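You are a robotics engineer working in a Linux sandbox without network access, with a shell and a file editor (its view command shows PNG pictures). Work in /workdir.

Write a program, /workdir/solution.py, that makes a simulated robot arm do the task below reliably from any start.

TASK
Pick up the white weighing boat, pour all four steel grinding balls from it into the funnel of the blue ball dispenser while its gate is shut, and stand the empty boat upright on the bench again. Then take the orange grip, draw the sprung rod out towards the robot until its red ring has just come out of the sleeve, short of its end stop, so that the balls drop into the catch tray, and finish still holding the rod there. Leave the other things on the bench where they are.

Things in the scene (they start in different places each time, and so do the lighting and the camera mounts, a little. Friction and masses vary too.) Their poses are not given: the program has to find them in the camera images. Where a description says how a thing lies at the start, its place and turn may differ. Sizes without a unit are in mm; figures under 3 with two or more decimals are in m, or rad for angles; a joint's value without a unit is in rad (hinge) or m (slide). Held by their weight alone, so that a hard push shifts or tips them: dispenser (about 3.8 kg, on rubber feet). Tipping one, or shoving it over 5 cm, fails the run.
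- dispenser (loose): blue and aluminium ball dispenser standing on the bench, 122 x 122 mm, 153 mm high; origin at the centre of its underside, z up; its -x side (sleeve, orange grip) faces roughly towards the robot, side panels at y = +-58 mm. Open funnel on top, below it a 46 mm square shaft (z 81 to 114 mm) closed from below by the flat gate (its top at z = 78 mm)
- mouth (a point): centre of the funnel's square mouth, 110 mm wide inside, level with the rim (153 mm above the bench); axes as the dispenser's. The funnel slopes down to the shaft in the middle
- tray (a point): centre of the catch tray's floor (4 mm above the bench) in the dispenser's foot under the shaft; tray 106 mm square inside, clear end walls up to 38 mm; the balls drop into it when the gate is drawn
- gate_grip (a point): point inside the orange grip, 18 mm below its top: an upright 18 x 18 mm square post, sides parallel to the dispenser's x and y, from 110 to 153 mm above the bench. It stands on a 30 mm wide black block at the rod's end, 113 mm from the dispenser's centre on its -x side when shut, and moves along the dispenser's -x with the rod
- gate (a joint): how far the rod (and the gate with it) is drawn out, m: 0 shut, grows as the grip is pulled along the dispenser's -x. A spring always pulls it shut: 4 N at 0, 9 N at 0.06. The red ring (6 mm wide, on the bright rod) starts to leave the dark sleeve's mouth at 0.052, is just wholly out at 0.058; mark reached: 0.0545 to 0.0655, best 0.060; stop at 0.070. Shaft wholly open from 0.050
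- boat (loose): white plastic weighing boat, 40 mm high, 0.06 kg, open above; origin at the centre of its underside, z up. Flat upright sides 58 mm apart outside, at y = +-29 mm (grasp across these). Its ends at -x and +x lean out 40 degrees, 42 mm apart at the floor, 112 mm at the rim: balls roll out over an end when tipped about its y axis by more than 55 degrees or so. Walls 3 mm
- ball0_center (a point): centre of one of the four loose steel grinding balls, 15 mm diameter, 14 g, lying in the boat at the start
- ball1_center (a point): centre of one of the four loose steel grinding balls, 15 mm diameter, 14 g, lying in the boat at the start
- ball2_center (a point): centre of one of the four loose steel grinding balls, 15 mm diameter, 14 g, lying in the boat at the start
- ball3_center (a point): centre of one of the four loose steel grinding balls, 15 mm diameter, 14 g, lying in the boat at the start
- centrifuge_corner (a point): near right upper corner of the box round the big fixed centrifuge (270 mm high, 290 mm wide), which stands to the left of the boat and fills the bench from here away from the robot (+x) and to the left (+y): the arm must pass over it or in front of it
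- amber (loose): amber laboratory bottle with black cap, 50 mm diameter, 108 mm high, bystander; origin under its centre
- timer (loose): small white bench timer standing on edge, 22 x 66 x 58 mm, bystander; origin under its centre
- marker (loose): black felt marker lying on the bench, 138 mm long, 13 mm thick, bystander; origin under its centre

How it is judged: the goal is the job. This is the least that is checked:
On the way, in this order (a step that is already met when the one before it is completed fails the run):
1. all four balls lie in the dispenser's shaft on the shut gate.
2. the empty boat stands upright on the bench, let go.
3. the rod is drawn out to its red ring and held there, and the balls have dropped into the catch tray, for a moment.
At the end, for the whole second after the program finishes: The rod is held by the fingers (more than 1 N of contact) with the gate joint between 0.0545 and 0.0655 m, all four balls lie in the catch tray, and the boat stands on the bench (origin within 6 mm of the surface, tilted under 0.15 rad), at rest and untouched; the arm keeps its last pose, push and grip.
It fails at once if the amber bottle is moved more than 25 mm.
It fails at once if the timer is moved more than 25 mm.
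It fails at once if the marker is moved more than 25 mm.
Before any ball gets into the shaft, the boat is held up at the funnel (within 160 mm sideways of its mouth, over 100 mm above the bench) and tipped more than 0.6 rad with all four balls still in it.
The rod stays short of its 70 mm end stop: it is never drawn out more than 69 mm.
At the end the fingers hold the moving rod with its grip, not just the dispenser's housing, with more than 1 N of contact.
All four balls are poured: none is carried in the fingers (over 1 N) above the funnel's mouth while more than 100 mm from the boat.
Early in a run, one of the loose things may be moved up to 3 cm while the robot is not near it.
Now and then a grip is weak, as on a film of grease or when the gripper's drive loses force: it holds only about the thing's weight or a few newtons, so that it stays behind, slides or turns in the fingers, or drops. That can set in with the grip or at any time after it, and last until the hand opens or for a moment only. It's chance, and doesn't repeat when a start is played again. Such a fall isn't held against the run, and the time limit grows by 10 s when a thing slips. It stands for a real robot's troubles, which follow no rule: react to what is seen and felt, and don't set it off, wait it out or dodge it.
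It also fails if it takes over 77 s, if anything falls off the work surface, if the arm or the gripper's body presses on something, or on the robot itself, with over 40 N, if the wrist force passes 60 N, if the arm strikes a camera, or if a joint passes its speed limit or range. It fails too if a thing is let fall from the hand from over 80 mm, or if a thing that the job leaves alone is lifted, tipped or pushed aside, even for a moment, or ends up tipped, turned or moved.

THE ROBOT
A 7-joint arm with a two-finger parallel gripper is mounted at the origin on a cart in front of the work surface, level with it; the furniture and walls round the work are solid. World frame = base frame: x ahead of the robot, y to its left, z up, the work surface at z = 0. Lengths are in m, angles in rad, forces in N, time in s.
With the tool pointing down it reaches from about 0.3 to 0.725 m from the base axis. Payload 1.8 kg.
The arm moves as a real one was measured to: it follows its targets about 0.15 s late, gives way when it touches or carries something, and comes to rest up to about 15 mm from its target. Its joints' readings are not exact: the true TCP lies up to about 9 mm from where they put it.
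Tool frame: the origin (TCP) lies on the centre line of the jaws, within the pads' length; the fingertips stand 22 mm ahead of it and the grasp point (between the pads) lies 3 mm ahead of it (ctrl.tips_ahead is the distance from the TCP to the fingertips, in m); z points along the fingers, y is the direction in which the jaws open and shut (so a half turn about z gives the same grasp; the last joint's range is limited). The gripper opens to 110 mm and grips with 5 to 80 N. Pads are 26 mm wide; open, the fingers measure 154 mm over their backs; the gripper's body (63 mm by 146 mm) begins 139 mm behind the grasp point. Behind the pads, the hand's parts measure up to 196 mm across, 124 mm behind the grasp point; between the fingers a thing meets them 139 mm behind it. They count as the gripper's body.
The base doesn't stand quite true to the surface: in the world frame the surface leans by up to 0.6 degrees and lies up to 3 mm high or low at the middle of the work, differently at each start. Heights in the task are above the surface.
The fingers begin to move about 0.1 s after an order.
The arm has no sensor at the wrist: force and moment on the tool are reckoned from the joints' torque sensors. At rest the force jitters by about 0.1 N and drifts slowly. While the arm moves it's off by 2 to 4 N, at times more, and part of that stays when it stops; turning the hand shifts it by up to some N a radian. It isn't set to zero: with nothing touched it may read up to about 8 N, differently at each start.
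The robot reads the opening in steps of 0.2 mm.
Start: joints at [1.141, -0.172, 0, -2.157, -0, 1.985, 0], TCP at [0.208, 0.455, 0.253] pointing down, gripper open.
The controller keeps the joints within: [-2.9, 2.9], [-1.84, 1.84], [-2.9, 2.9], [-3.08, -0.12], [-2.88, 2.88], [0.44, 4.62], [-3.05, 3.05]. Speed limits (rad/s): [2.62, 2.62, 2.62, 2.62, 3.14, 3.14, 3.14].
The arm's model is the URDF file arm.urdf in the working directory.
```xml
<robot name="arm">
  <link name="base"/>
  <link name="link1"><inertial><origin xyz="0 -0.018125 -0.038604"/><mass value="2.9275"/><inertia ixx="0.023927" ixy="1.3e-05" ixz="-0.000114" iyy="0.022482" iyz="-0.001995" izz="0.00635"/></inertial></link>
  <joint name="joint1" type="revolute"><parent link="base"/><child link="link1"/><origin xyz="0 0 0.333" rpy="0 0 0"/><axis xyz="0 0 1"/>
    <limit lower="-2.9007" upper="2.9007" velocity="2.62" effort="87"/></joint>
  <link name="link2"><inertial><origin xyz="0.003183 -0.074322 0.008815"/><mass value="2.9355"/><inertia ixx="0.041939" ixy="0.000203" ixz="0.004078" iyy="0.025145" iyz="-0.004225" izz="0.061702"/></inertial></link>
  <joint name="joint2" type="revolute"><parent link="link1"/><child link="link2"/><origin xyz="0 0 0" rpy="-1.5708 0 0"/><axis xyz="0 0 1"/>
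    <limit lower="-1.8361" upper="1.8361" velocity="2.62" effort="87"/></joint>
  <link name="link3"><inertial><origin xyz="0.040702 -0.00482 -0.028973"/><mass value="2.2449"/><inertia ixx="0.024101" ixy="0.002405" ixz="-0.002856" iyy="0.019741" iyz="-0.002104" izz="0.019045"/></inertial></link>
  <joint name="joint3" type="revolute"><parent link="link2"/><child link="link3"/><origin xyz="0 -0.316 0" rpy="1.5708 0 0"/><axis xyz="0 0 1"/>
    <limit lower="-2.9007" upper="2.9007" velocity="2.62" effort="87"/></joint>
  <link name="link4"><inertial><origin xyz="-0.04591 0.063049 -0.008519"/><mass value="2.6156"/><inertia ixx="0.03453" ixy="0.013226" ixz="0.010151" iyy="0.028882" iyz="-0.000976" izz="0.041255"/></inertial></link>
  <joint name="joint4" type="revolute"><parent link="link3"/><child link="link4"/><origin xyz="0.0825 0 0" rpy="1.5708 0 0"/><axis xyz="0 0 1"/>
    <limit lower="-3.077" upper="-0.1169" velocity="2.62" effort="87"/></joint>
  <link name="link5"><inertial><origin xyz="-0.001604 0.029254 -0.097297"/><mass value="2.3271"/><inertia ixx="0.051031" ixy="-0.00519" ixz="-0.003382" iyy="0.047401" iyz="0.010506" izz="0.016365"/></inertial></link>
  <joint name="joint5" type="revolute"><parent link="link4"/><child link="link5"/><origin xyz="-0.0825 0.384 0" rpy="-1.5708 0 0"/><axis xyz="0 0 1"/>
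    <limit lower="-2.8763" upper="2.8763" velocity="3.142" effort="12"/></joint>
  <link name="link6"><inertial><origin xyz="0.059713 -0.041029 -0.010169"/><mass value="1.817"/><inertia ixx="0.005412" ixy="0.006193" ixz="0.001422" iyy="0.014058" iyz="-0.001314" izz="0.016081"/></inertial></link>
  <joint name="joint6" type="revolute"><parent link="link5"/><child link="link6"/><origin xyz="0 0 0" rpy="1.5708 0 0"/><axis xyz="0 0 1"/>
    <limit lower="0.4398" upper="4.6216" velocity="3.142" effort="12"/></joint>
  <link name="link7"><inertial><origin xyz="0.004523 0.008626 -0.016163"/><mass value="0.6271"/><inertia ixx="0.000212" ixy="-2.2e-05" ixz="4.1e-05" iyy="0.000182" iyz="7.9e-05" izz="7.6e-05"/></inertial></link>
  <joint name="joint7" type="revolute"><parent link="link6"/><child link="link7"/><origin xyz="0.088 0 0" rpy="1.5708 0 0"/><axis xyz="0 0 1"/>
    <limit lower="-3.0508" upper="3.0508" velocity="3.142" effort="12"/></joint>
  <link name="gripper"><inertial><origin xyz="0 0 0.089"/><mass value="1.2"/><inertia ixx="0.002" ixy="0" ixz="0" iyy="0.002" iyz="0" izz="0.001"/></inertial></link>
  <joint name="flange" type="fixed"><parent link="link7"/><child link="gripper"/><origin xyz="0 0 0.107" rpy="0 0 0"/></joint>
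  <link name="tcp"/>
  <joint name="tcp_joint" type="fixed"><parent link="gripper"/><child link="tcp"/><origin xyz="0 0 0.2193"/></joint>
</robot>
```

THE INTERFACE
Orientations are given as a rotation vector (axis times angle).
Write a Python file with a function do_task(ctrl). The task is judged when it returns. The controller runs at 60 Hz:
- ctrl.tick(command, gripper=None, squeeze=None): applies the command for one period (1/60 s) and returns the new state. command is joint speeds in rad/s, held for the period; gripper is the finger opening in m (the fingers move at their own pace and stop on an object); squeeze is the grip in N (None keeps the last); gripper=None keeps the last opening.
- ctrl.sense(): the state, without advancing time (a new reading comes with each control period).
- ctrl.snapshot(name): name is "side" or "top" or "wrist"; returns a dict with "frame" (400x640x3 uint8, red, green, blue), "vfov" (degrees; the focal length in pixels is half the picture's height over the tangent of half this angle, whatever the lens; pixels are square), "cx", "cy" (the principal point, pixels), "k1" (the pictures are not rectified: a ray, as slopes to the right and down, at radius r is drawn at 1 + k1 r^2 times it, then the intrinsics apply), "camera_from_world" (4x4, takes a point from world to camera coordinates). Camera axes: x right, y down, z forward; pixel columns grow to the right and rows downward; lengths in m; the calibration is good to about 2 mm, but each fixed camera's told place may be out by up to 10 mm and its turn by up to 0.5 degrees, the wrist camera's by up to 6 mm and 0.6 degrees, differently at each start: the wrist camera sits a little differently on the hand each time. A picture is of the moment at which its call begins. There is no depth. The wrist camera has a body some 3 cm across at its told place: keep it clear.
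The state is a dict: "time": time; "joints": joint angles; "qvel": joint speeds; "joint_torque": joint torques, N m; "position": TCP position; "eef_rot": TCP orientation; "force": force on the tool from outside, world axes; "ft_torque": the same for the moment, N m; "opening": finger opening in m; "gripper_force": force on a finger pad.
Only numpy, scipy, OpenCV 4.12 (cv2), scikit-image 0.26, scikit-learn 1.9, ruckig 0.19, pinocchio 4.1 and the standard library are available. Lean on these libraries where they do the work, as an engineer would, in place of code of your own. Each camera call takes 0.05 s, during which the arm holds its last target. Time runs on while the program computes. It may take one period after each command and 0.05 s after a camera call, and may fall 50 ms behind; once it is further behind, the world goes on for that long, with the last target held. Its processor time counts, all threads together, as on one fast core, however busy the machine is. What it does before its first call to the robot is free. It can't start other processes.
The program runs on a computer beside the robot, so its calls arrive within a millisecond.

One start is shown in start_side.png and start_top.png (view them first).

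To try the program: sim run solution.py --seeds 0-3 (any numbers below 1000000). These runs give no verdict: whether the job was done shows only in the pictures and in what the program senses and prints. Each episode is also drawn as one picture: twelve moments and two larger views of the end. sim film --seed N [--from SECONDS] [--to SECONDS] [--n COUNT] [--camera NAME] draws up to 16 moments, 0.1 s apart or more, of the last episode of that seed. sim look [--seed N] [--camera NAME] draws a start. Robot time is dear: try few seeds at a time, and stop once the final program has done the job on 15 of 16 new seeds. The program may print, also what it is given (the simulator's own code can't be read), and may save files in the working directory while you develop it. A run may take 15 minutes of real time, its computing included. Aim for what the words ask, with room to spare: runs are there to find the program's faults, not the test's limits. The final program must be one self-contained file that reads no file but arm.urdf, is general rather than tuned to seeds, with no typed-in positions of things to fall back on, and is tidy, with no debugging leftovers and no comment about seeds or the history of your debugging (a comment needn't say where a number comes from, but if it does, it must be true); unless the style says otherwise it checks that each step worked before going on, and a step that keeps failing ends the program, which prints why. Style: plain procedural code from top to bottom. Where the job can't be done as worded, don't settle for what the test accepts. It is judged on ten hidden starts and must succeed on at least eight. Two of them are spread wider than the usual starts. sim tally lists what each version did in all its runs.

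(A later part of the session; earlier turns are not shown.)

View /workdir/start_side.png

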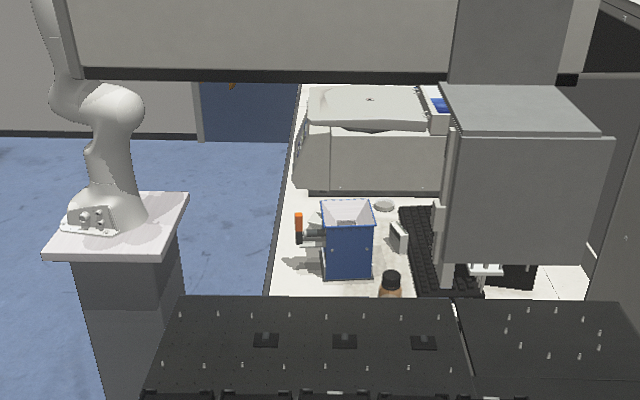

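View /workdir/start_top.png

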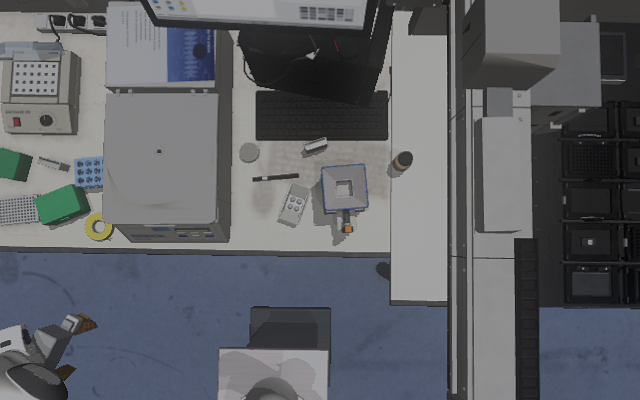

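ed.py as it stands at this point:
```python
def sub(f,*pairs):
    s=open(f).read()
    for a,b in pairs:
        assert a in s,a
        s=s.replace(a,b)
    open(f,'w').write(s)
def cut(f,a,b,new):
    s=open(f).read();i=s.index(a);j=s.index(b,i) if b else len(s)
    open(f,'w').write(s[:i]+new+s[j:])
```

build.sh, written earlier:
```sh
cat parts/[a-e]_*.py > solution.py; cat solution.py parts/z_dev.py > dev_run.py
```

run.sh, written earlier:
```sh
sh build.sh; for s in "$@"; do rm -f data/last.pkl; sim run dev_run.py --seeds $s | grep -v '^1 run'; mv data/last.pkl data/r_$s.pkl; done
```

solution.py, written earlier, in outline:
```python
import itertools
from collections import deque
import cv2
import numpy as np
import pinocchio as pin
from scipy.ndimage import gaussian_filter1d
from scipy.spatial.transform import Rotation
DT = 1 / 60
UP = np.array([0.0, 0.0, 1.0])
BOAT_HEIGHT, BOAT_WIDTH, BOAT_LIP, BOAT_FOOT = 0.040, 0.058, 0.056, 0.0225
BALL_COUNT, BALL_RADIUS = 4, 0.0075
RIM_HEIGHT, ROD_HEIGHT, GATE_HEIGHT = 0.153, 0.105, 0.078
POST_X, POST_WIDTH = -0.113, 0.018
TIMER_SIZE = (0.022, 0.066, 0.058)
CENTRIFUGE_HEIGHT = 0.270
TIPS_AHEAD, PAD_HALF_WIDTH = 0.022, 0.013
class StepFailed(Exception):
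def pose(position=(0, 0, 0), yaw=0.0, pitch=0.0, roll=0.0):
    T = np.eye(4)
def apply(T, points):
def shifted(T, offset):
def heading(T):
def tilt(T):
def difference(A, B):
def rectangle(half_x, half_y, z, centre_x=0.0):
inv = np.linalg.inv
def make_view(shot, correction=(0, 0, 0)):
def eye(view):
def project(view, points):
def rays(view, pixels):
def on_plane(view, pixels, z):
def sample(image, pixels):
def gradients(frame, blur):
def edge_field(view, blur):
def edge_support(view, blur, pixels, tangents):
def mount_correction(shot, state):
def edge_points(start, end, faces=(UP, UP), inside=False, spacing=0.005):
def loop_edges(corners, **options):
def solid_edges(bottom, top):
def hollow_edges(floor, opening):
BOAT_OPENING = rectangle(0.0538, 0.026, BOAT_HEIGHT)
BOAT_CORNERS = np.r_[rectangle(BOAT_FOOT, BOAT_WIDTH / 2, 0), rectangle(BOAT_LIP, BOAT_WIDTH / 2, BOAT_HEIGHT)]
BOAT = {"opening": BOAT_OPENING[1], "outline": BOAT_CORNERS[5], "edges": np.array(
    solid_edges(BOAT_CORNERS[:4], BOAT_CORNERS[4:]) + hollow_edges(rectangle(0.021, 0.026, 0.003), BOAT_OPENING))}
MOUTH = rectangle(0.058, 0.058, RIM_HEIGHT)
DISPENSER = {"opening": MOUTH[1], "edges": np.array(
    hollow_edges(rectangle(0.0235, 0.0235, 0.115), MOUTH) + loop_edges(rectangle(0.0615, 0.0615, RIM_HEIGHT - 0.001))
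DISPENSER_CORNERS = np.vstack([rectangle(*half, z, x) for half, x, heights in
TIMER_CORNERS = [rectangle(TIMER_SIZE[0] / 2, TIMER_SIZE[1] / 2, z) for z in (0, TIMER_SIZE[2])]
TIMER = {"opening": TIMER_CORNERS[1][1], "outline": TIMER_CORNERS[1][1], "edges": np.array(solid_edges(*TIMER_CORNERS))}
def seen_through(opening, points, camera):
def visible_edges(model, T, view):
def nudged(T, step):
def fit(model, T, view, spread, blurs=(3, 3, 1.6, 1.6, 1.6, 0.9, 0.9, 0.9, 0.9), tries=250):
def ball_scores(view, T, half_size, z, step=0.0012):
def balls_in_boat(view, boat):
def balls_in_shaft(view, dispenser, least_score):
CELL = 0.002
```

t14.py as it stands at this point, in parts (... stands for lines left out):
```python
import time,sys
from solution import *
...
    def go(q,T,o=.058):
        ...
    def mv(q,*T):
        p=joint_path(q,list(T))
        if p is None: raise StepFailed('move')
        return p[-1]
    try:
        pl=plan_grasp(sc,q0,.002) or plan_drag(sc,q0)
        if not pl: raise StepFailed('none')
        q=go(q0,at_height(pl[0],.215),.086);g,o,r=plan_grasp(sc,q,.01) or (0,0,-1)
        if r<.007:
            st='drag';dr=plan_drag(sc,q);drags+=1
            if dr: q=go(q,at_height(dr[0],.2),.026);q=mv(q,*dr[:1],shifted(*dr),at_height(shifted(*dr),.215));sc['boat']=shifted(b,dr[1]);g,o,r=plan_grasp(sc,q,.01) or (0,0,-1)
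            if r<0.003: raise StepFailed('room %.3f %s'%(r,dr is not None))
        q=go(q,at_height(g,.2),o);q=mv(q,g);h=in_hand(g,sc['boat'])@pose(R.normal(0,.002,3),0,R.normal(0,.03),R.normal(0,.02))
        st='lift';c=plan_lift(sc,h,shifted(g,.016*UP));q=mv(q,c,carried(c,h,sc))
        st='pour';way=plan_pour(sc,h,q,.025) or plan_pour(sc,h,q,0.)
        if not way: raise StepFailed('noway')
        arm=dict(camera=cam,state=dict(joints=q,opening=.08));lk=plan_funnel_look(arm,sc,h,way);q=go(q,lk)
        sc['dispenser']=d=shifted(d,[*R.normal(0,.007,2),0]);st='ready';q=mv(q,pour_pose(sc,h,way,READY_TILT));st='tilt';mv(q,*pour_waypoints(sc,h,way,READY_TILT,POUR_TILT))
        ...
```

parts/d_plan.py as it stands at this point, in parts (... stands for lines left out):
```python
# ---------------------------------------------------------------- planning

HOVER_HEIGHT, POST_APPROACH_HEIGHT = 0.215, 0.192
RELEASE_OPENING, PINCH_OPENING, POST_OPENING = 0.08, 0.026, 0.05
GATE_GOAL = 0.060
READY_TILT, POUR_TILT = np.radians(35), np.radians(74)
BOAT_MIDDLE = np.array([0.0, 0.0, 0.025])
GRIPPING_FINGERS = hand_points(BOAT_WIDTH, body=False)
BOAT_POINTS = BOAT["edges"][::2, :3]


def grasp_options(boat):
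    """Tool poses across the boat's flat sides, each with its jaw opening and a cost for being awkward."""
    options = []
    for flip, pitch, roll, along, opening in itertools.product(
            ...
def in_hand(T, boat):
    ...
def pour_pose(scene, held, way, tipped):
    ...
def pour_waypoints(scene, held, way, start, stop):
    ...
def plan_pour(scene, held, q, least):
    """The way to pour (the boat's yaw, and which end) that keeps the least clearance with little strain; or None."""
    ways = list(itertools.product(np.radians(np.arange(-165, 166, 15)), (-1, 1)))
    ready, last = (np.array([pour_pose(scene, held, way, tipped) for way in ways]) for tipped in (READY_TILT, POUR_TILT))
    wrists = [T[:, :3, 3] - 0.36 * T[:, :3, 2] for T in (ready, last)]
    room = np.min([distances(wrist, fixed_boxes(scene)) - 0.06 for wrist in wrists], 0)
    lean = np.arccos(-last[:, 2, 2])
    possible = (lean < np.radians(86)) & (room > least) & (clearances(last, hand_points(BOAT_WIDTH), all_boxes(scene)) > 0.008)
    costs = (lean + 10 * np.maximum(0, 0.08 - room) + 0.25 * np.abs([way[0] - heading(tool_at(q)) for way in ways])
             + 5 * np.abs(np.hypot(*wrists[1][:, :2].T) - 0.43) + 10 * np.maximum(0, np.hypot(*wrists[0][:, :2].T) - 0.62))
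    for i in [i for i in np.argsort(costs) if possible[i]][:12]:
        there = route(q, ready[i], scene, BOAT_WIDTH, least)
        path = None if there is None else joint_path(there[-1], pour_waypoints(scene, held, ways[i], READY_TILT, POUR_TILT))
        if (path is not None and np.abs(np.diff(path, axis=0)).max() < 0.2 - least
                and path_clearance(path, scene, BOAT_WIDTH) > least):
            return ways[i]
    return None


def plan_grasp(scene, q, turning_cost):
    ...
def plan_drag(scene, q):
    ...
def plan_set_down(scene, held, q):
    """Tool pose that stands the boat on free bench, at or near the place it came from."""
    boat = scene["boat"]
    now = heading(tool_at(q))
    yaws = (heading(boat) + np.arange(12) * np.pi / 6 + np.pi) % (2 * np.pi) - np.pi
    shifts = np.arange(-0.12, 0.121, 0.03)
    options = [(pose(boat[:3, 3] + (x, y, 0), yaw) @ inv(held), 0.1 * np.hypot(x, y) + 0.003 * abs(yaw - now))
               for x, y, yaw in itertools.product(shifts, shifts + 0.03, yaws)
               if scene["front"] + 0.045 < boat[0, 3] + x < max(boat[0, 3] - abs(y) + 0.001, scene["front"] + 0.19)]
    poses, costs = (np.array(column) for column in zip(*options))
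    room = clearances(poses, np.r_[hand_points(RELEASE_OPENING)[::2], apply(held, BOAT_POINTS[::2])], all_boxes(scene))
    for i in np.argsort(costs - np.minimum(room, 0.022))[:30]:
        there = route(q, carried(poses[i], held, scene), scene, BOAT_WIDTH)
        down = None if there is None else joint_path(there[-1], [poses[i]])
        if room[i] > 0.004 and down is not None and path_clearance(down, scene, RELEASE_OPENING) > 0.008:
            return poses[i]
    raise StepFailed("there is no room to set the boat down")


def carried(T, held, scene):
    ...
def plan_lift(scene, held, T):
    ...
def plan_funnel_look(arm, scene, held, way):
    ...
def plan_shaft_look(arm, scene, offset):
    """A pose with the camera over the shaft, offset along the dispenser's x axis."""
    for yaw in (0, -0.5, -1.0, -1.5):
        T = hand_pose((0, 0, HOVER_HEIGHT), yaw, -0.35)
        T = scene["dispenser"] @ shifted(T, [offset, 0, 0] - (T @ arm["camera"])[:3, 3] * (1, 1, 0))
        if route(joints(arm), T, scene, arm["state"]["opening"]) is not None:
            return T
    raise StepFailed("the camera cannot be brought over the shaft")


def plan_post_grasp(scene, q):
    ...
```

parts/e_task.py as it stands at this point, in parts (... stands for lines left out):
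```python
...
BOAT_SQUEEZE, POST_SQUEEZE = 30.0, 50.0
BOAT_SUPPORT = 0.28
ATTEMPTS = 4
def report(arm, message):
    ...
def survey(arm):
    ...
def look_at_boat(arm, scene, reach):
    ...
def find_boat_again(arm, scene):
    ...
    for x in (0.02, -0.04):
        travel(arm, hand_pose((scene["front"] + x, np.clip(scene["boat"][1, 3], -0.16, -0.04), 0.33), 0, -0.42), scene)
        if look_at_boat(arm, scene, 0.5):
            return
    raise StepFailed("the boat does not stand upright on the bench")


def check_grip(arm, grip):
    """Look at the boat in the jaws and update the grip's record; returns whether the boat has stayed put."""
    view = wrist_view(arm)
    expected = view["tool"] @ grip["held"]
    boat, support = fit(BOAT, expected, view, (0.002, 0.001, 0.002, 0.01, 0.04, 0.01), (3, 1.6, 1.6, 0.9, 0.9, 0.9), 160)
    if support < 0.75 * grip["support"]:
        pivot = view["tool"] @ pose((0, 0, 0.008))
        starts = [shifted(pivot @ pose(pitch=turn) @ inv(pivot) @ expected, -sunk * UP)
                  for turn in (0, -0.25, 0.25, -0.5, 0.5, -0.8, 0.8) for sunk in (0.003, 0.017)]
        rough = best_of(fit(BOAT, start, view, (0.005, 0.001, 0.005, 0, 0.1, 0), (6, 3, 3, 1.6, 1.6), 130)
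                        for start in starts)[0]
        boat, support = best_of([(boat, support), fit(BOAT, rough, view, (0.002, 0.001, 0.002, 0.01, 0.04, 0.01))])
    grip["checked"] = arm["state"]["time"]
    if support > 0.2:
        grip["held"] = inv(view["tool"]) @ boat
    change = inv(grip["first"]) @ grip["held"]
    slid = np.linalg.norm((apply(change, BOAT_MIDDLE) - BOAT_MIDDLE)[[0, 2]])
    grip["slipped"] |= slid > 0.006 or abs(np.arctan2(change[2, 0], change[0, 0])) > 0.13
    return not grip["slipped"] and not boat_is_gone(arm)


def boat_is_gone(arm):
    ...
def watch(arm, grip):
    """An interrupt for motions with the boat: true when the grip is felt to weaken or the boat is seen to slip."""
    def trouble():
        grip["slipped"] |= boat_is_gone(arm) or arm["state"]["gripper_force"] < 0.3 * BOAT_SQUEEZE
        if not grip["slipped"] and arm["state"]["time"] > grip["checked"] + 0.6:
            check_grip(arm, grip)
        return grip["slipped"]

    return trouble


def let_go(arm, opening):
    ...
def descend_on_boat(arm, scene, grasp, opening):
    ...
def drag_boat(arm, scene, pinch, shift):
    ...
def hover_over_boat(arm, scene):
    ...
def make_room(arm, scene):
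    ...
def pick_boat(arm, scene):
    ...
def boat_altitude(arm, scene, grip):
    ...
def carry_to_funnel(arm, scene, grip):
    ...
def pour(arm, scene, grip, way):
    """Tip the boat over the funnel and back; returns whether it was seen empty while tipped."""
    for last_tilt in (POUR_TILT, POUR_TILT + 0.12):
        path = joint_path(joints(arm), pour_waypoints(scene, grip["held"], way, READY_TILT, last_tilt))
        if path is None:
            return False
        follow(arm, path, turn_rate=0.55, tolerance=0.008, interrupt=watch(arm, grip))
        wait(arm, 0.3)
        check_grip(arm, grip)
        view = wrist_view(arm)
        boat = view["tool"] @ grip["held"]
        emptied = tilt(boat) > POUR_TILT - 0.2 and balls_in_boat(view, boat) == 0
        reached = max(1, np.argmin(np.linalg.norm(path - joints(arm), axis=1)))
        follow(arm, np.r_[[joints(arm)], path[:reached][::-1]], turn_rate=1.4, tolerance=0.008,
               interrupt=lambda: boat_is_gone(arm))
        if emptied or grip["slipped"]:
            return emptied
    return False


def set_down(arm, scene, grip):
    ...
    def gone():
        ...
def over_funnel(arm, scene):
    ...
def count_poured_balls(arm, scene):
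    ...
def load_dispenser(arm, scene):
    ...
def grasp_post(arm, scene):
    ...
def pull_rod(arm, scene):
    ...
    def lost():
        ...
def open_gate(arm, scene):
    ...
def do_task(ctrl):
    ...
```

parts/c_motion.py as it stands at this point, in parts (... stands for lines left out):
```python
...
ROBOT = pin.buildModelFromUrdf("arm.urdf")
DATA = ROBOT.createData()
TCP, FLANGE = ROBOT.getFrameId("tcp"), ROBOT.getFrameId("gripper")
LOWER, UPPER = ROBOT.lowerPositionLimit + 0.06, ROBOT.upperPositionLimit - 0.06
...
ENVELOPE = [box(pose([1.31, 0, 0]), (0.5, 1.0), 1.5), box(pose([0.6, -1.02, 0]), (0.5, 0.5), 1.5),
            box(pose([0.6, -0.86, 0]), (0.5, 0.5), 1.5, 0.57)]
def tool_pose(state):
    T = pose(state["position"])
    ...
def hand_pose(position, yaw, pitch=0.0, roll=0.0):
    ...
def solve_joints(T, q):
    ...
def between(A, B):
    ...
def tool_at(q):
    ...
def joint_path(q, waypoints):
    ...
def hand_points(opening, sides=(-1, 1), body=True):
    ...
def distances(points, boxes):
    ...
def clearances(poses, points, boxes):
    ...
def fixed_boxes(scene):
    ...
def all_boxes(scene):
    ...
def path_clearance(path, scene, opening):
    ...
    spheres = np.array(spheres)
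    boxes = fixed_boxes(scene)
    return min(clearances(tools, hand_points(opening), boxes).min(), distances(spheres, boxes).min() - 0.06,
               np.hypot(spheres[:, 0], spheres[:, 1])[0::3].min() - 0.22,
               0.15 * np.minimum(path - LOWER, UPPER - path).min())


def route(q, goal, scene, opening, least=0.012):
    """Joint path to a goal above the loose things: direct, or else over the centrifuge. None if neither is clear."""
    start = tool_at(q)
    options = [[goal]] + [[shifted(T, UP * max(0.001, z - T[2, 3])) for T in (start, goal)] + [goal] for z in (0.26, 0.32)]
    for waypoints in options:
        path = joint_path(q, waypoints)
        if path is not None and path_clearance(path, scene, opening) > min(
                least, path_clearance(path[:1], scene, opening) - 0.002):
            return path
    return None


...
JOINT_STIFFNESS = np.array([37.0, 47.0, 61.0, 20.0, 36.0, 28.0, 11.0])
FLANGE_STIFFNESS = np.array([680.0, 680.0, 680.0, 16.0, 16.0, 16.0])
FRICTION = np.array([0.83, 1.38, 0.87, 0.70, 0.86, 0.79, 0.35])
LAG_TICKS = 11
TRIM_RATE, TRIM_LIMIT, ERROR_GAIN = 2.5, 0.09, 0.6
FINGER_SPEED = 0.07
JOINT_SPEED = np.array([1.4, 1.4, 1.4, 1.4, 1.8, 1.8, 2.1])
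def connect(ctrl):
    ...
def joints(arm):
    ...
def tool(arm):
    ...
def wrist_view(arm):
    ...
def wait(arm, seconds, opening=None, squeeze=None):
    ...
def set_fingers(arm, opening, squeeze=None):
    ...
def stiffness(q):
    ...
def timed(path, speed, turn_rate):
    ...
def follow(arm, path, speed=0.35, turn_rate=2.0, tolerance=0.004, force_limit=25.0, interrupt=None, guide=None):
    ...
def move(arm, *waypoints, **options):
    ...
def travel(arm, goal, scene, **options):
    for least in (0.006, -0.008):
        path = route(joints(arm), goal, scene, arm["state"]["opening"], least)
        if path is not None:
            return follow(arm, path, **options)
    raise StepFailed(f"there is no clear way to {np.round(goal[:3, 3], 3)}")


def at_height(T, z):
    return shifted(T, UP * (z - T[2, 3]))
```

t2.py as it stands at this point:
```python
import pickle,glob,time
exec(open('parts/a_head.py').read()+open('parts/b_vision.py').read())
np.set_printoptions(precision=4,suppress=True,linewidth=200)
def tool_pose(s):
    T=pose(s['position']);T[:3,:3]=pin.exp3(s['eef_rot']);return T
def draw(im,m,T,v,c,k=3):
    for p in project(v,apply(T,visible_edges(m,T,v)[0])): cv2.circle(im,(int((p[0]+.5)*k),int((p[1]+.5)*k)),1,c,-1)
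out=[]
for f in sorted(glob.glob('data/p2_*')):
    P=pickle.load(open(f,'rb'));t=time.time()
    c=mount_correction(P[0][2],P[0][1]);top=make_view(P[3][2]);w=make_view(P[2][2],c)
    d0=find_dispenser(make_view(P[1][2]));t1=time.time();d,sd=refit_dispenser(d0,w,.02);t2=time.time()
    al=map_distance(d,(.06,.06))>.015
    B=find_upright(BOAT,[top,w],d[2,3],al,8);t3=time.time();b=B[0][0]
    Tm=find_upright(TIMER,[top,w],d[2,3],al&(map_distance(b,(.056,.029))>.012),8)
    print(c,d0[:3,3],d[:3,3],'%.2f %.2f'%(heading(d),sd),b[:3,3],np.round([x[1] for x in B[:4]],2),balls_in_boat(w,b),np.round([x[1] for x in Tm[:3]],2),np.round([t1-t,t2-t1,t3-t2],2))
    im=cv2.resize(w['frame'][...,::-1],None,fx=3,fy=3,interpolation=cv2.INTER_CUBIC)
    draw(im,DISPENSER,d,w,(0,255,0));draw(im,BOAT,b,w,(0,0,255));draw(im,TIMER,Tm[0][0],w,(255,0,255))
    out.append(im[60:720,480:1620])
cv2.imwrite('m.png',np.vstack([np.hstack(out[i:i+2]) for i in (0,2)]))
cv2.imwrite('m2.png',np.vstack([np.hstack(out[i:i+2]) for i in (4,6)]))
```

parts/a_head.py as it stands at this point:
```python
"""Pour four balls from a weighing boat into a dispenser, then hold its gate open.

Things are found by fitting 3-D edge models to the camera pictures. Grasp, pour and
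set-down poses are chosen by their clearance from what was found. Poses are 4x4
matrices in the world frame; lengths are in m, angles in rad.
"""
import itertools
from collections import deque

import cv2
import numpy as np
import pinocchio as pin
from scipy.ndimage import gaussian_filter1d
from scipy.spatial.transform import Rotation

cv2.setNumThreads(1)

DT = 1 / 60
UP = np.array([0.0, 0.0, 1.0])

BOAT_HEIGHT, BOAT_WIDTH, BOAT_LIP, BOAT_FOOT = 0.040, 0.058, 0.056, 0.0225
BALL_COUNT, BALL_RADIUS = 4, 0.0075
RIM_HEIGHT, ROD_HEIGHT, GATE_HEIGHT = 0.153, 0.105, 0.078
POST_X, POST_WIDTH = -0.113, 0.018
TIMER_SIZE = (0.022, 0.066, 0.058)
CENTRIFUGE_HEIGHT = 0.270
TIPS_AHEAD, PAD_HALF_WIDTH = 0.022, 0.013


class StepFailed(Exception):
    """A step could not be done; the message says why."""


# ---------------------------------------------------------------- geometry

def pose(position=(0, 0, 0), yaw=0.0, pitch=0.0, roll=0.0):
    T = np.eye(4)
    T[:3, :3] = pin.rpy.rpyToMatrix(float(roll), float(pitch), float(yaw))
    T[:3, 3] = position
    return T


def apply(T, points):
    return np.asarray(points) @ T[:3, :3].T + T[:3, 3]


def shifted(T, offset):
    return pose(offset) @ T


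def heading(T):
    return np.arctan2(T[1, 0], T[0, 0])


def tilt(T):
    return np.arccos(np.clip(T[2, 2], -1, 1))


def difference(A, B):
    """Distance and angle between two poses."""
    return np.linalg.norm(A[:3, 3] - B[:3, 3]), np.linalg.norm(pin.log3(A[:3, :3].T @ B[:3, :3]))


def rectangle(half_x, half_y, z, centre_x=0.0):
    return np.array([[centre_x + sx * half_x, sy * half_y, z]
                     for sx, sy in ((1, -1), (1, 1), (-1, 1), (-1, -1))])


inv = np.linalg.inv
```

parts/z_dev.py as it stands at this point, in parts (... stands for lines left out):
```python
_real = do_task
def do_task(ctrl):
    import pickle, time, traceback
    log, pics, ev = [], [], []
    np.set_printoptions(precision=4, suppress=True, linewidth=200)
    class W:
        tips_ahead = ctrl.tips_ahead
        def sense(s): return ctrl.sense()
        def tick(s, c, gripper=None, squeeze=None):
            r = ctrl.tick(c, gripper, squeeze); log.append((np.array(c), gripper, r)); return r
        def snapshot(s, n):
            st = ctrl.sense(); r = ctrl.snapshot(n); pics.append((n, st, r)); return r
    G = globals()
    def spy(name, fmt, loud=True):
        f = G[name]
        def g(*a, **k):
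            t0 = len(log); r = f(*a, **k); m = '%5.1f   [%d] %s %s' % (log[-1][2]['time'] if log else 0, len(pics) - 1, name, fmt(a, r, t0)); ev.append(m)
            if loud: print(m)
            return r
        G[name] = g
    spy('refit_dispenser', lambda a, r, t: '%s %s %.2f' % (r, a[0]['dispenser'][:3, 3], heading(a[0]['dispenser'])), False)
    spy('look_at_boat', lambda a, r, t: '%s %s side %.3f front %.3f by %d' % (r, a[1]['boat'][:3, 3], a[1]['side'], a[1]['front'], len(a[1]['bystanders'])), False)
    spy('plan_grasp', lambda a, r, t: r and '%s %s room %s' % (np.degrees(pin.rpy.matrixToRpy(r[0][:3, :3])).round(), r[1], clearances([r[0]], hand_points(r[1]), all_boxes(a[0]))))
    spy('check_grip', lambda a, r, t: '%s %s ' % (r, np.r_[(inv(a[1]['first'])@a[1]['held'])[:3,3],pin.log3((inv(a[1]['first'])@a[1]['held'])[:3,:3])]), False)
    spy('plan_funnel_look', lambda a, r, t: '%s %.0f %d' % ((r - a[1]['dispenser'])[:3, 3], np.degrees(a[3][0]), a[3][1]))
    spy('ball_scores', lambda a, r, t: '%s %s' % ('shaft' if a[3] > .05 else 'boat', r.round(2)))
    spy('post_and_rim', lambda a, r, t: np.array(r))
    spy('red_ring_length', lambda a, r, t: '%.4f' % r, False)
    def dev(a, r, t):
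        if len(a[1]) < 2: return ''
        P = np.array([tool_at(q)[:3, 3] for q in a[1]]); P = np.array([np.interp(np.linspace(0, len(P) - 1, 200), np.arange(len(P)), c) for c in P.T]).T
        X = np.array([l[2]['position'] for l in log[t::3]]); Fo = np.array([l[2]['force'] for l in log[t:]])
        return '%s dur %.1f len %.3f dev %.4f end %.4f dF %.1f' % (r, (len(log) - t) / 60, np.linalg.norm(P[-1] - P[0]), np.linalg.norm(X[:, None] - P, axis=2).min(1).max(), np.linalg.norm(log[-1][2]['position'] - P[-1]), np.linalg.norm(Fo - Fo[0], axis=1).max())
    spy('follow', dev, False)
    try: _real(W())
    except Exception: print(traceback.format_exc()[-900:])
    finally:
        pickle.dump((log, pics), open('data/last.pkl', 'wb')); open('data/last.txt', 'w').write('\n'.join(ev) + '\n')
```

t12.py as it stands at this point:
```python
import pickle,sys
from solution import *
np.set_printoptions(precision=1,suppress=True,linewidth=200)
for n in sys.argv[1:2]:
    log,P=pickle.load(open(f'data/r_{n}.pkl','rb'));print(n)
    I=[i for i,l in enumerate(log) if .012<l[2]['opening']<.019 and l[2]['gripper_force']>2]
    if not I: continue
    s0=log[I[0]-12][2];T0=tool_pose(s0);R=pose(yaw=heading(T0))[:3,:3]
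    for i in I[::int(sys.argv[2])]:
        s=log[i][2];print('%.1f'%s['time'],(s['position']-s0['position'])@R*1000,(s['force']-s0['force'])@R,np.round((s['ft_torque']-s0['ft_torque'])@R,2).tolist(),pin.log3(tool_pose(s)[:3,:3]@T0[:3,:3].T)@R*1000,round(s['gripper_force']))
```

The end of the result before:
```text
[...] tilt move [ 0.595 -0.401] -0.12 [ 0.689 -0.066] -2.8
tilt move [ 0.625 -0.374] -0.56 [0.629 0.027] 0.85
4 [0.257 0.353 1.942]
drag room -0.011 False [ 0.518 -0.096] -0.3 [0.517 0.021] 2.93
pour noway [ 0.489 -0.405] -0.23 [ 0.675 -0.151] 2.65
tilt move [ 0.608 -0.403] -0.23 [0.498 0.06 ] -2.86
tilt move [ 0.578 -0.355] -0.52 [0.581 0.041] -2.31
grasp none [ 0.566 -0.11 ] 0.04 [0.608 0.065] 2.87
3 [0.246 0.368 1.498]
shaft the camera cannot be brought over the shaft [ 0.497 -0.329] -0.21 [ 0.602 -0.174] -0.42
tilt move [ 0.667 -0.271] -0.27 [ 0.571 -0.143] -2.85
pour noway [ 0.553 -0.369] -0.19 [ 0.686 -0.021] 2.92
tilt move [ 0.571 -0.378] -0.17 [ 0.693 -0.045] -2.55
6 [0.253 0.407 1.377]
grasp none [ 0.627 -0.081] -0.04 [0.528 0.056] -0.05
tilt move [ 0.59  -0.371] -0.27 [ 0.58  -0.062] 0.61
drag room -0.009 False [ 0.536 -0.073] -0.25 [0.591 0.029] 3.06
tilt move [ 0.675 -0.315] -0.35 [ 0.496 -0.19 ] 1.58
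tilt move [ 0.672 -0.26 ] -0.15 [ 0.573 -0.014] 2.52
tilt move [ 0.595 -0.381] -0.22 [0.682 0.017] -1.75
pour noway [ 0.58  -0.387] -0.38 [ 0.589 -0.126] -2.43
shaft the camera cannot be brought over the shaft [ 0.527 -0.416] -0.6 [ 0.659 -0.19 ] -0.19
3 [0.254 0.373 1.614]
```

```bash
cd /workdir; python - <<'E'
from ed import *
sub('t14.py',("st='tilt';mv(q,*pour_waypoints(sc,h,way,READY_TILT,POUR_TILT))","st='tilt %s %s %s'%(np.degrees(way[0]),way[1],q);mv(q,*pour_waypoints(sc,h,way,READY_TILT,POUR_TILT))"),("raise StepFailed('noway')","raise StepFailed('noway %s %s'%(q,pin.rpy.matrixToRpy(inv(h)[:3,:3])))"))
E
for i in 1 2 3 4; do OMP_NUM_THREADS=1 python t14.py $i > o$i.txt & done; wait; cat o?.txt | grep -E "tilt|noway"
```

```text
tilt -45.0 -1 [-0.54   0.344 -0.089 -1.939 -0.851  2.999  0.981] move [ 0.618 -0.399] -0.57 [ 0.624 -0.043] -2.14
tilt -45.0 -1 [-0.52   0.307 -0.148 -2.019 -0.79   3.083  0.911] move [ 0.595 -0.401] -0.12 [ 0.689 -0.066] -2.8
tilt -45.0 -1 [-0.49   0.328 -0.106 -1.969 -0.796  2.999  0.958] move [ 0.625 -0.374] -0.56 [0.629 0.027] 0.85
pour noway [-0.172  0.284 -0.033 -1.735 -0.049  2.186  0.311] [ 3.14 -0.22  0.  ] [ 0.489 -0.405] -0.23 [ 0.675 -0.151] 2.65
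tilt -29.999999999999996 -1 [-0.387  0.319 -0.152 -2.     0.644  3.051 -0.613] move [ 0.608 -0.403] -0.23 [0.498 0.06 ] -2.86
tilt -45.0 -1 [-0.81   0.192  0.16  -2.133 -1.363  3.045  1.438] move [ 0.578 -0.355] -0.52 [0.581 0.041] -2.31
tilt -29.999999999999996 -1 [-0.347  0.296 -0.1   -2.028 -0.57   3.082  0.648] move [ 0.667 -0.271] -0.27 [ 0.571 -0.143] -2.85
pour noway [-0.026  0.266  0.01  -1.77  -0.048  2.206  0.233] [ 3.123 -0.252  0.005] [ 0.553 -0.369] -0.19 [ 0.686 -0.021] 2.92
tilt -45.0 -1 [-0.639  0.218 -0.035 -2.108 -1.056  3.074  1.143] move [ 0.571 -0.378] -0.17 [ 0.693 -0.045] -2.55
tilt -45.0 -1 [-0.763  0.25   0.13  -2.046 -1.35   2.997  1.424] move [ 0.59  -0.371] -0.27 [ 0.58  -0.062] 0.61
tilt -14.999999999999998 -1 [-0.348  0.38  -0.039 -1.892  0.849  3.003 -0.92 ] move [ 0.675 -0.315] -0.35 [ 0.496 -0.19 ] 1.58
tilt -14.999999999999998 -1 [-0.295  0.31  -0.042 -1.995  0.424  3.003 -0.467] move [ 0.672 -0.26 ] -0.15 [ 0.573 -0.014] 2.52
tilt -45.0 -1 [-0.716  0.266  0.065 -2.033 -1.261  3.023  1.337] move [ 0.595 -0.381] -0.22 [0.682 0.017] -1.75
pour noway [-0.071  0.08  -0.21  -2.009  0.198  2.175 -1.097] [-3.122 -0.251 -0.005] [ 0.58  -0.387] -0.38 [ 0.589 -0.126] -2.43
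```

```bash
cd /workdir; python - <<'E'
from ed import *
f='parts/d_plan.py'
sub(f,("(lean < np.radians(86))","(lean < STEEPEST_LEAN - 4 * least)"),("np.radians(35), np.radians(74)\n","np.radians(35), np.radians(74)\nSTEEPEST_LEAN = np.radians(88)\nSTRAIGHT_WRIST = 2.9  # from about this angle of joint 6, the axes of joints 5 and 7 line up\n"),
("""        if (path is not None and np.abs(np.diff(path, axis=0)).max() < 0.2 - least
                and path""","""        if (path is not None and path[:, 5].max() < STRAIGHT_WRIST - 5 * least
                and path"""),
("    for yaw in (0, -0.5, -1.0, -1.5):\n        T = hand_pose((0, 0, HOVER_HEIGHT), yaw, -0.35)","    for pitch, yaw in itertools.product((-0.35, -0.6), (0, -0.5, -1.0, -1.5)):\n        T = hand_pose((0, 0, HOVER_HEIGHT - 0.01), yaw, pitch)"))
sub('parts/e_task.py',("    for last_tilt in (POUR_TILT, POUR_TILT + 0.12):","""    lean = np.pi - tilt(pour_pose(scene, grip["held"], way, POUR_TILT))
    for last_tilt in (POUR_TILT, POUR_TILT + min(0.14, STEEPEST_LEAN - lean)):"""))
E
sh build.sh; for i in 1 2 3 4; do OMP_NUM_THREADS=1 python t14.py $i > o$i.txt & done; wait; cat o?.txt
```

```text
shaft the camera cannot be brought over the shaft [ 0.663 -0.35 ] -0.14 [ 0.51  -0.178] 2.23
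drag room -0.009 False [ 0.563 -0.101] -0.29 [0.597 0.014] 2.7
4 [0.229 0.355 1.163]
drag room -0.011 False [ 0.518 -0.096] -0.3 [0.517 0.021] 2.93
grasp none [ 0.566 -0.11 ] 0.04 [0.608 0.065] 2.87
2 [0.219 0.342 0.977]
shaft the camera cannot be brought over the shaft [ 0.497 -0.329] -0.21 [ 0.602 -0.174] -0.42
6 [0.226 0.364 1.075]
grasp none [ 0.627 -0.081] -0.04 [0.528 0.056] -0.05
drag room -0.009 False [ 0.536 -0.073] -0.25 [0.591 0.029] 3.06
3 [0.203 0.352 0.992]
```

```bash
cd /workdir; python - <<'E'
from ed import *
cut('parts/c_motion.py',"def route(","    for waypoints in options",'''def route(q, goal, scene, opening, least=0.012):
    """Joint path to a goal above the loose things: direct, turning first, or over the centrifuge; or None."""
    start = tool_at(q)
    turned = shifted(goal, (0.7 * (start - goal)[:3, 3]) * (1, 1, 0))
    options = [[goal], [turned, goal]]
    options += [[at_height(T, max(z, T[2, 3] + 0.001)) for T in (start, goal)] + [goal] for z in (0.26, 0.32)]
''')
s=open('parts/c_motion.py').read();i=s.index("def at_height");ah=s[i:];open('parts/c_motion.py','w').write(s[:i])
sub('parts/a_head.py',("def heading(",ah+"def heading("))
E
sh build.sh; for i in 1 2 3 5; do OMP_NUM_THREADS=1 python t14.py $i > o$i.txt & done; wait; cat o[1235].txt; sh run.sh 13 10 28 43 20 2
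```

```text
drag room -0.009 False [ 0.563 -0.101] -0.29 [0.597 0.014] 2.7
4 [0.221 0.409 1.223]
drag room -0.011 False [ 0.518 -0.096] -0.3 [0.517 0.021] 2.93
grasp none [ 0.566 -0.11 ] 0.04 [0.608 0.065] 2.87
2 [0.213 0.363 1.066]
6 [0.228 0.384 1.32 ]
5 [0.217 0.381 3.348]
seed 13: ran (37.87 s, 1.3 s of it while the program computed)
  peaks (forces smoothed over 0.04 s; joint_speed as a share of its limit): {'wrist_N': 9.71, 'joint_speed': 0.64}
  printed:
      3.3   [3] plan_grasp [180.   0.  -2.] 0.086 room [0.0212]
      5.6   [4] plan_grasp [180.   0.  -2.] 0.086 room [0.0257]
     11.8   [9] plan_funnel_look [-0.05    0.1658  0.2156] -75 -1
     18.4   [22] ball_scores boat [0.11 0.1  0.07 0.07]
     30.0   [26] ball_scores shaft [0.6  0.48 0.43 0.41]
     30.0 s  four balls are in the shaft and the boat stands on the bench
     33.6   [28] post_and_rim [-0.1159 -0.0593]
     36.5   [29] post_and_rim [-0.1757 -0.0595]
     36.5 s  the rod is held 59.7 mm out, with its red ring showing
     36.5   [30] ball_scores shaft [0.23 0.2  0.18 0.15]
seed 13 drawn, picture: /workdir/pics/film_33_13.png
seed 10: ran (36.86 s, 1.31 s of it while the program computed)
  peaks (forces smoothed over 0.04 s; joint_speed as a share of its limit): {'wrist_N': 9.64, 'joint_speed': 0.59}
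  printed:
      2.4   [2] plan_grasp [180.   0. -57.] 0.086 room [0.0311]
      4.4   [3] plan_grasp [180.   0. -56.] 0.086 room [0.0326]
     10.6   [8] plan_funnel_look [-0.0468  0.1652  0.2167] -75 -1
     17.2   [21] ball_scores boat [0.13 0.13 0.11 0.11]
     28.8   [25] ball_scores shaft [0.56 0.44 0.42 0.39]
     28.8 s  four balls are in the shaft and the boat stands on the bench
     32.0   [27] post_and_rim [-0.1148 -0.0598]
     35.4   [28] post_and_rim [-0.1748 -0.0595]
     35.4 s  the rod is held 60.3 mm out, with its red ring showing
     35.4   [29] ball_scores shaft [0.25 0.19 0.18 0.13]
seed 10 drawn, picture: /workdir/pics/film_34_10.png
seed 28: ran (45.27 s, 1.78 s of it while the program computed)
  peaks (forces smoothed over 0.04 s; joint_speed as a share of its limit): {'wrist_N': 9.56, 'joint_speed': 0.61}
  printed:
      2.0   [2] plan_grasp [180.  30.  20.] 0.07 room [0.0065]
      4.4   [3] plan_grasp [180.  30.  21.] 0.07 room [0.002]
      4.4 s  dragging the boat to where there is room to grasp it
     13.5   [5] plan_grasp [180.  20.  20.] 0.086 room [0.0176]
     20.7   [10] plan_funnel_look [-0.1048 -0.0643  0.2211] 30 -1
     27.9   [24] ball_scores boat [0.14 0.13 0.12 0.12]
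     37.3   [28] ball_scores shaft [0.53 0.52 0.5  0.5 ]
     37.3 s  four balls are in the shaft and the boat stands on the bench
     40.3   [30] post_and_rim [-0.109  -0.0608]
     43.8   [31] post_and_rim [-0.1684 -0.061 ]
     43.8 s  the rod is held 59.2 mm out, with its red ring showing
     43.8   [32] ball_scores shaft [0.02 0.02 0.01 0.  ]
seed 28 drawn, picture: /workdir/pics/film_35_28.png
seed 43: ran (39.12 s, 1.37 s of it while the program computed)
  peaks (forces smoothed over 0.04 s; joint_speed as a share of its limit): {'wrist_N': 9.41, 'joint_speed': 0.58}
  printed:
      2.4   [2] plan_grasp [180. -10.  43.] 0.086 room [0.0252]
      4.8   [3] plan_grasp [180. -10.  44.] 0.086 room [0.0275]
     11.9   [8] plan_funnel_look [ 0.0421 -0.0667  0.218 ] 120 1
     19.1   [22] ball_scores boat [0.15 0.14 0.14 0.13]
     30.9   [26] ball_scores shaft [0.61 0.47 0.47 0.34]
     30.9 s  four balls are in the shaft and the boat stands on the bench
     34.4   [28] post_and_rim [-0.115  -0.0599]
     37.7   [29] post_and_rim [-0.1748 -0.0602]
     37.7 s  the rod is held 59.5 mm out, with its red ring showing
     37.7   [30] ball_scores shaft [0.19 0.15 0.14 0.13]
seed 43 drawn, picture: /workdir/pics/film_36_43.png
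seed 20: ran (37.71 s, 1.32 s of it while the program computed)
  peaks (forces smoothed over 0.04 s; joint_speed as a share of its limit): {'wrist_N': 9.36, 'joint_speed': 0.67}
  printed:
      3.4   [3] plan_grasp [180. -20. -39.] 0.086 room [0.0485]
      5.4   [4] plan_grasp [180. -20. -38.] 0.086 room [0.048]
     11.7   [9] plan_funnel_look [0.0825 0.0247 0.2181] -165 1
     18.8   [23] ball_scores boat [0.18 0.17 0.13 0.13]
     29.5   [27] ball_scores shaft [0.56 0.54 0.51 0.45]
     29.5 s  four balls are in the shaft and the boat stands on the bench
     32.9   [29] post_and_rim [-0.1147 -0.0602]
     36.3   [30] post_and_rim [-0.175  -0.0605]
     36.3 s  the rod is held 60.0 mm out, with its red ring showing
     36.3   [31] ball_scores shaft [0.22 0.21 0.16 0.15]
seed 20 drawn, picture: /workdir/pics/film_37_20.png
seed 2: ran (38.74 s, 1.24 s of it while the program computed)
  peaks (forces smoothed over 0.04 s; joint_speed as a share of its limit): {'wrist_N': 9.75, 'joint_speed': 0.62}
  printed:
      2.4   [2] plan_grasp [180. -10.  60.] 0.086 room [0.0404]
      4.9   [3] plan_grasp [180. -10.  61.] 0.086 room [0.0444]
     11.9   [8] plan_funnel_look [ 0.0027 -0.0788  0.2171] 90 1
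     18.8   [21] ball_scores boat [0.16 0.15 0.12 0.11]
     30.4   [25] ball_scores shaft [0.51 0.47 0.43 0.4 ]
     30.4 s  four balls are in the shaft and the boat stands on the bench
     33.7   [27] post_and_rim [-0.1112 -0.0592]
     37.3   [28] post_and_rim [-0.1712 -0.0592]
     37.3 s  the rod is held 60.0 mm out, with its red ring showing
     37.3   [29] ball_scores shaft [0.31 0.22 0.21 0.17]
seed 2 drawn, picture: /workdir/pics/film_38_2.png
```

```bash
cd /workdir; python - <<'E'
from ed import *
sub('parts/z_dev.py',("""            r = ctrl.tick(c, gripper, squeeze);""","""            if gripper is not None: F['g'] = gripper
            if F['plan']:
                stage, delay, dur, op = F['plan'][0]
                if F.get('t0') is None and F.get('stage') == stage: F['t0'] = len(log) + delay * 60
                if F.get('t0') is not None and len(log) >= F['t0']:
                    if len(log) > F['t0'] + dur * 60 or F['g'] > op + .005: F['plan'].pop(0); F['t0'] = None; F['stage'] = None; gripper = F['g']
                    else: gripper = op
            r = ctrl.tick(c, gripper, squeeze);"""),("    class W:","    F = {'plan': eval(open('data/fault.txt').read()), 'g': .11}\n    class W:"),
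("            t0 = len(log); r = f(*a, **k);","            t0 = len(log); F['stage'] = name if name in STAGES else F.get('stage'); r = f(*a, **k);"),
("    try: _real(W())","    STAGES = ('carry_to_funnel', 'pour', 'set_down', 'pull_rod', 'in_hand')\n    for n in STAGES[:4]: spy(n, lambda a, r, t: r, False)\n    try: _real(W()); W().snapshot('top')"),("'plan_funnel_look', lambda a, r, t: '%s %.0f %d' % ((r - a[1]['dispenser'])[:3, 3], np.degrees(a[3][0]), a[3][1]))","'plan_funnel_look', lambda a, r, t: '%s %.0f %d' % ((r - a[1]['dispenser'])[:3, 3], np.degrees(a[3][0]), a[3][1]), False)"),("np.array(r))","np.array(r), False)"))
sub('parts/z_dev.py',("'pull_rod', 'in_hand')","'pull_rod', 'make_room')"),("STAGES[:4]: spy(n, lambda a, r, t: r, False)","STAGES: spy(n, lambda a, r, t: '', False)"))
sub('parts/e_task.py',("""            check_grip(arm, grip)
        return grip["slipped"]
""","""            check_grip(arm, grip)
        if grip["slipped"]:
            wait(arm, DT, squeeze=2 * BOAT_SQUEEZE)
        return grip["slipped"]
"""),('''is seen to slip."""''','''is seen to slip.

    The jaws then squeeze harder.
    """'''))
sub('parts/d_plan.py',("0.003 * abs(yaw - now)","0.005 * abs(yaw - now)"))
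E
cat > ends.py <<'E'
import pickle,sys,cv2,numpy as np
out=[]
for n in sys.argv[1:]:
    P=pickle.load(open(f'data/r_{n}.pkl','rb'))[1];T=[p[2]['frame'] for p in P if p[0]=='top'];W=[p[2]['frame'] for p in P if p[0]=='wrist'][-1]
    z=lambda f:cv2.resize(f[110:290,215:440],(350,280),interpolation=cv2.INTER_CUBIC)
    out.append(cv2.putText(np.hstack([z(T[0]),z(T[-1]),W[:280,190:450]])[...,::-1].copy(),n,(5,20),0,.7,(0,0,255),2))
if len(out)%2: out.append(out[0]*0)
cv2.imwrite('m.png',np.vstack([np.hstack(out[i:i+2]) for i in range(0,len(out),2)]))
E
head -4 data/r_20.txt data/r_13.txt
echo "[('make_room',1,99,.0595),('pull_rod',1.2,99,.0195)]" > data/fault.txt; sh run.sh 100
echo "[('pour',.8,.07,.0585),('pull_rod',3.0,.12,.0185)]" > data/fault.txt; sh run.sh 101
echo "[('carry_to_funnel',1.0,99,.06)]" > data/fault.txt; sh run.sh 102
echo "[('set_down',1.8,99,.06)]" > data/fault.txt; sh run.sh 103
echo "[]" > data/fault.txt; python ends.py 100 101 102 103
```

View /workdir/m.png

```text
==> data/r_20.txt <==
  2.2   [1] follow True dur 2.1 len 0.601 dev 0.0097 end 0.0080 dF 6.2
  2.2   [2] refit_dispenser True [ 0.6255 -0.238   0.001 ] -0.39
  3.4   [2] follow True dur 0.8 len 0.061 dev 0.0022 end 0.0020 dF 3.4
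  3.4   [3] refit_dispenser True [ 0.6248 -0.2378 -0.0024] -0.39

==> data/r_13.txt <==
  2.4   [1] follow True dur 2.2 len 0.655 dev 0.0087 end 0.0080 dF 5.2
  2.4   [2] refit_dispenser False [ 0.5444 -0.3343  0.    ] -0.23
  3.3   [2] follow True dur 0.9 len 0.061 dev 0.0026 end 0.0031 dF 3.2
  3.3   [3] refit_dispenser True [ 0.5398 -0.3621 -0.0033] -0.23
seed 100: ran (59.13 s, 1.93 s of it while the program computed)
  peaks (forces smoothed over 0.04 s; joint_speed as a share of its limit): {'wrist_N': 9.23, 'joint_speed': 0.65}
  printed:
      2.4   [2] plan_grasp [170. -20.  -7.] 0.076 room [0.0131]
      4.4   [3] plan_grasp [170. -30.  -7.] 0.076 room [0.0028]
      4.4 s  dragging the boat to where there is room to grasp it
     15.8   [5] plan_grasp [180. -20.  -8.] 0.07 room [0.0085]
     30.0   [23] ball_scores boat [0.15 0.12 0.11 0.1 ]
     41.0   [27] ball_scores shaft [0.55 0.48 0.47 0.43]
     41.0 s  four balls are in the shaft and the boat stands on the bench
     48.4 s  the grip on the rod did not hold
     57.6 s  the rod is held 60.0 mm out, with its red ring showing
     57.6   [34] ball_scores shaft [0.28 0.23 0.2  0.15]
seed 100 drawn, picture: /workdir/pics/film_39_100.png
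seed 101: ran (19.32 s, 1.03 s of it while the program computed)
  peaks (forces smoothed over 0.04 s; joint_speed as a share of its limit): {'wrist_N': 3.42, 'joint_speed': 0.61}
  printed:
      2.4   [2] plan_grasp [175. -20.  70.] 0.07 room [0.0159]
      5.0   [3] plan_grasp [175. -20.  70.] 0.07 room [0.0109]
     17.8 s  the boat slipped
    stopped: there is no room to set the boat down
seed 101 drawn, picture: /workdir/pics/film_40_101.png
seed 102: ran (45.37 s, 1.78 s of it while the program computed)
  peaks (forces smoothed over 0.04 s; joint_speed as a share of its limit): {'wrist_N': 6.28, 'joint_speed': 0.64}
  printed:
      2.3   [2] plan_grasp [180. -20.  87.] 0.086 room [0.0547]
      4.9   [3] plan_grasp [180. -20.  88.] 0.086 room [0.0564]
     11.8 s  the boat slipped
     17.4   [13] ball_scores boat [0.65 0.58 0.49 0.22]
     17.4   [13] plan_grasp [180. -20.  94.] 0.086 room [0.0385]
     30.9   [31] ball_scores boat [0.16 0.15 0.13 0.12]
     41.8   [35] ball_scores shaft [0.53 0.46 0.43 0.3 ]
     42.6   [36] ball_scores shaft [0.57 0.41 0.39 0.28]
     43.8   [37] ball_scores shaft [0.48 0.43 0.38 0.29]
    stopped: the boat is empty, but only 3 balls are in the shaft
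seed 102 drawn, picture: /workdir/pics/film_41_102.png
seed 103: ran (38.6 s, 1.45 s of it while the program computed)
  peaks (forces smoothed over 0.04 s; joint_speed as a share of its limit): {'wrist_N': 10.64, 'joint_speed': 0.67}
  printed:
      2.4   [2] plan_grasp [180. -10. -23.] 0.086 room [0.0537]
      4.7   [3] plan_grasp [180. -10. -21.] 0.086 room [0.0547]
     17.9   [21] ball_scores boat [0.17 0.15 0.14 0.14]
     30.6   [26] ball_scores shaft [0.6  0.47 0.47 0.45]
     30.6 s  four balls are in the shaft and the boat stands on the bench
     37.1 s  the rod is held 59.7 mm out, with its red ring showing
     37.1   [30] ball_scores shaft [0.24 0.22 0.14 0.14]
seed 103 drawn, picture: /workdir/pics/film_42_103.png
```

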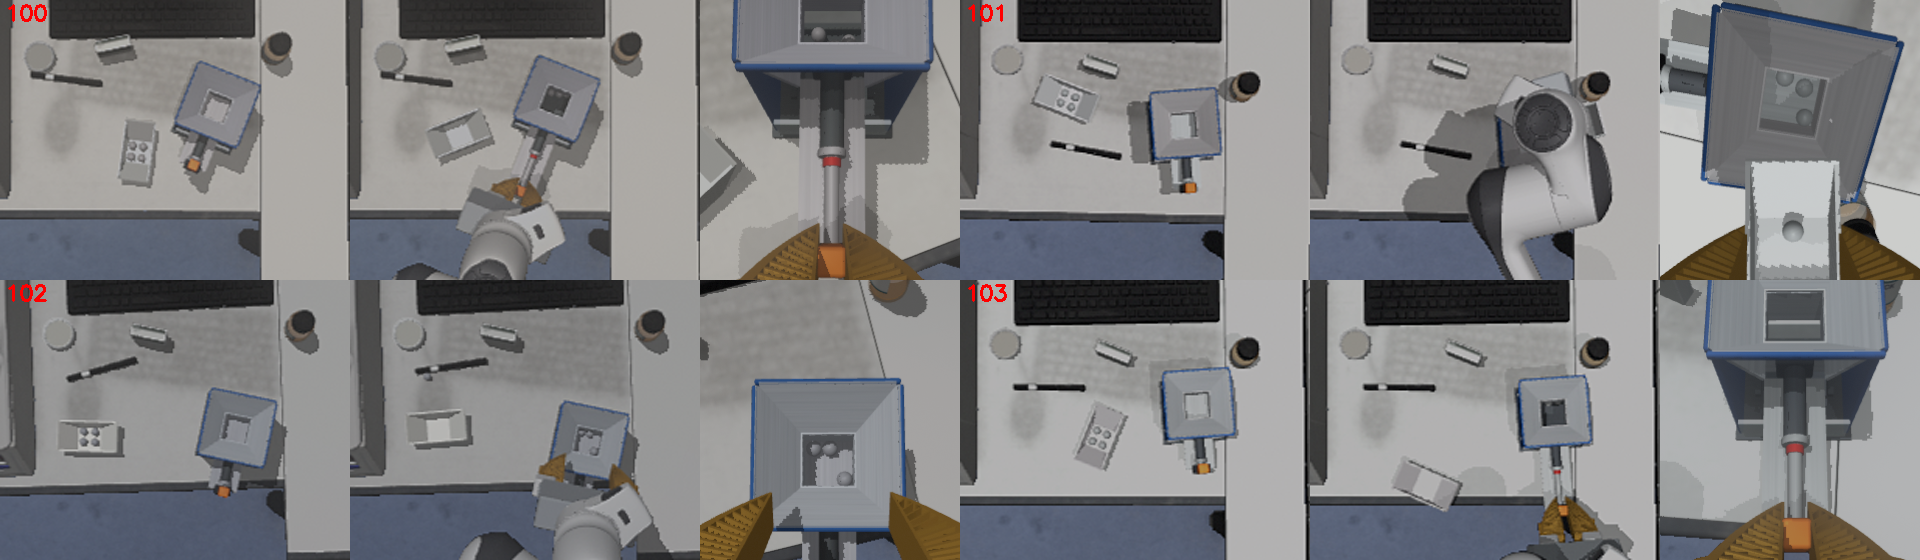

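```bash
cd /workdir; cat > replay.py <<'E'
import pickle,sys,solution as S
from solution import *
np.set_printoptions(precision=3,suppress=True,linewidth=200)
class RP:
    def __init__(s,n): s.log,s.P=pickle.load(open(f'data/r_{n}.pkl','rb'));s.i=s.j=0
    def sense(s): return s.P[s.j][1]
    def tick(s,*a,**k): s.i+=1;return s.log[s.i-1][2]
    def snapshot(s,n): s.j+=1;return s.P[s.j-1][2]
def capture(n,name):
    A=[];f=getattr(S,name)
    def g(*a): A.append(a);return f(*a)
    setattr(S,name,g)
    try: S.do_task(RP(n))
    except IndexError: print('replay ended')
    setattr(S,name,f);return A
E
python - <<'E'
from replay import *
sc,h,q=capture(101,'plan_set_down')[-1];pickle.dump((sc,h,q),open('data/sd.pkl','wb'))
print(sc['boat'],inv(h),q,[(inv(b[0])[:3,3],b[1]) for b in sc['bystanders']],sc['side'],path_clearance(q[None],sc,.058))
for yaw in range(-150,151,30):
  T=pose(sc['boat'][:3,3]+[-.12,0,0],np.radians(yaw))@inv(h);p=joint_path(q,[carried(T,h,sc)]);print(yaw,clearances([T],hand_points(.08),all_boxes(sc)),route(q,carried(T,h,sc),sc,.058) is not None,p is not None and path_clearance(p,sc,.058))
import glob
for f in sorted(glob.glob('data/r_*.pkl')):
    log=pickle.load(open(f,'rb'))[0];g=np.array([l[2]['gripper_force'] for l in log]);t=[l[2]['time'] for l in log]
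    print(f,[round(t[i],1) for i in range(20,len(g)-25) if g[i-20:i].min()>25 and g[i]<25 and g[i+24]>2],end='; ')
E
```

```text
 17.8 s  the boat slipped
stopped: there is no room to set the boat down
[[ 0.339 -0.941  0.     0.66 ]
 [ 0.941  0.339  0.    -0.041]
 [ 0.     0.     1.     0.003]
 [ 0.     0.     0.     1.   ]] [[ 0.937 -0.009  0.349 -0.002]
 [-0.002 -1.    -0.02   0.   ]
 [ 0.349  0.018 -0.937  0.039]
 [ 0.     0.     0.     1.   ]] [ 1.628 -1.41  -1.255 -1.765 -1.613  1.346 -1.587] [(array([ 0.725, -0.109, -0.021]), array([0.013, 0.035, 0.079])), (array([ 0.558, -0.124, -0.043]), array([0.028, 0.007, 0.057])), (array([ 0.698, -0.393,  0.004]), array([0.032, 0.032, 0.104]))] 0.12600000000000056 0.03954419009960694
-150 [0.011] False False
-120 [0.019] False False
-90 [0.027] False False
-60 [0.029] False False
-30 [0.027] False False
0 [0.014] False False
30 [0.008] False False
60 [0.026] False False
90 [0.05] False False
120 [0.055] False False
150 [0.035] False False
data/r_10.pkl []; data/r_100.pkl []; data/r_101.pkl [16.3]; data/r_102.pkl []; data/r_103.pkl []; data/r_11.pkl []; data/r_13.pkl []; data/r_19.pkl []; data/r_2.pkl []; data/r_20.pkl []; data/r_28.pkl []; data/r_36.pkl []; data/r_38.pkl []; data/r_4.pkl []; data/r_43.pkl [10.7]; data/r_45.pkl [12.1];
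```

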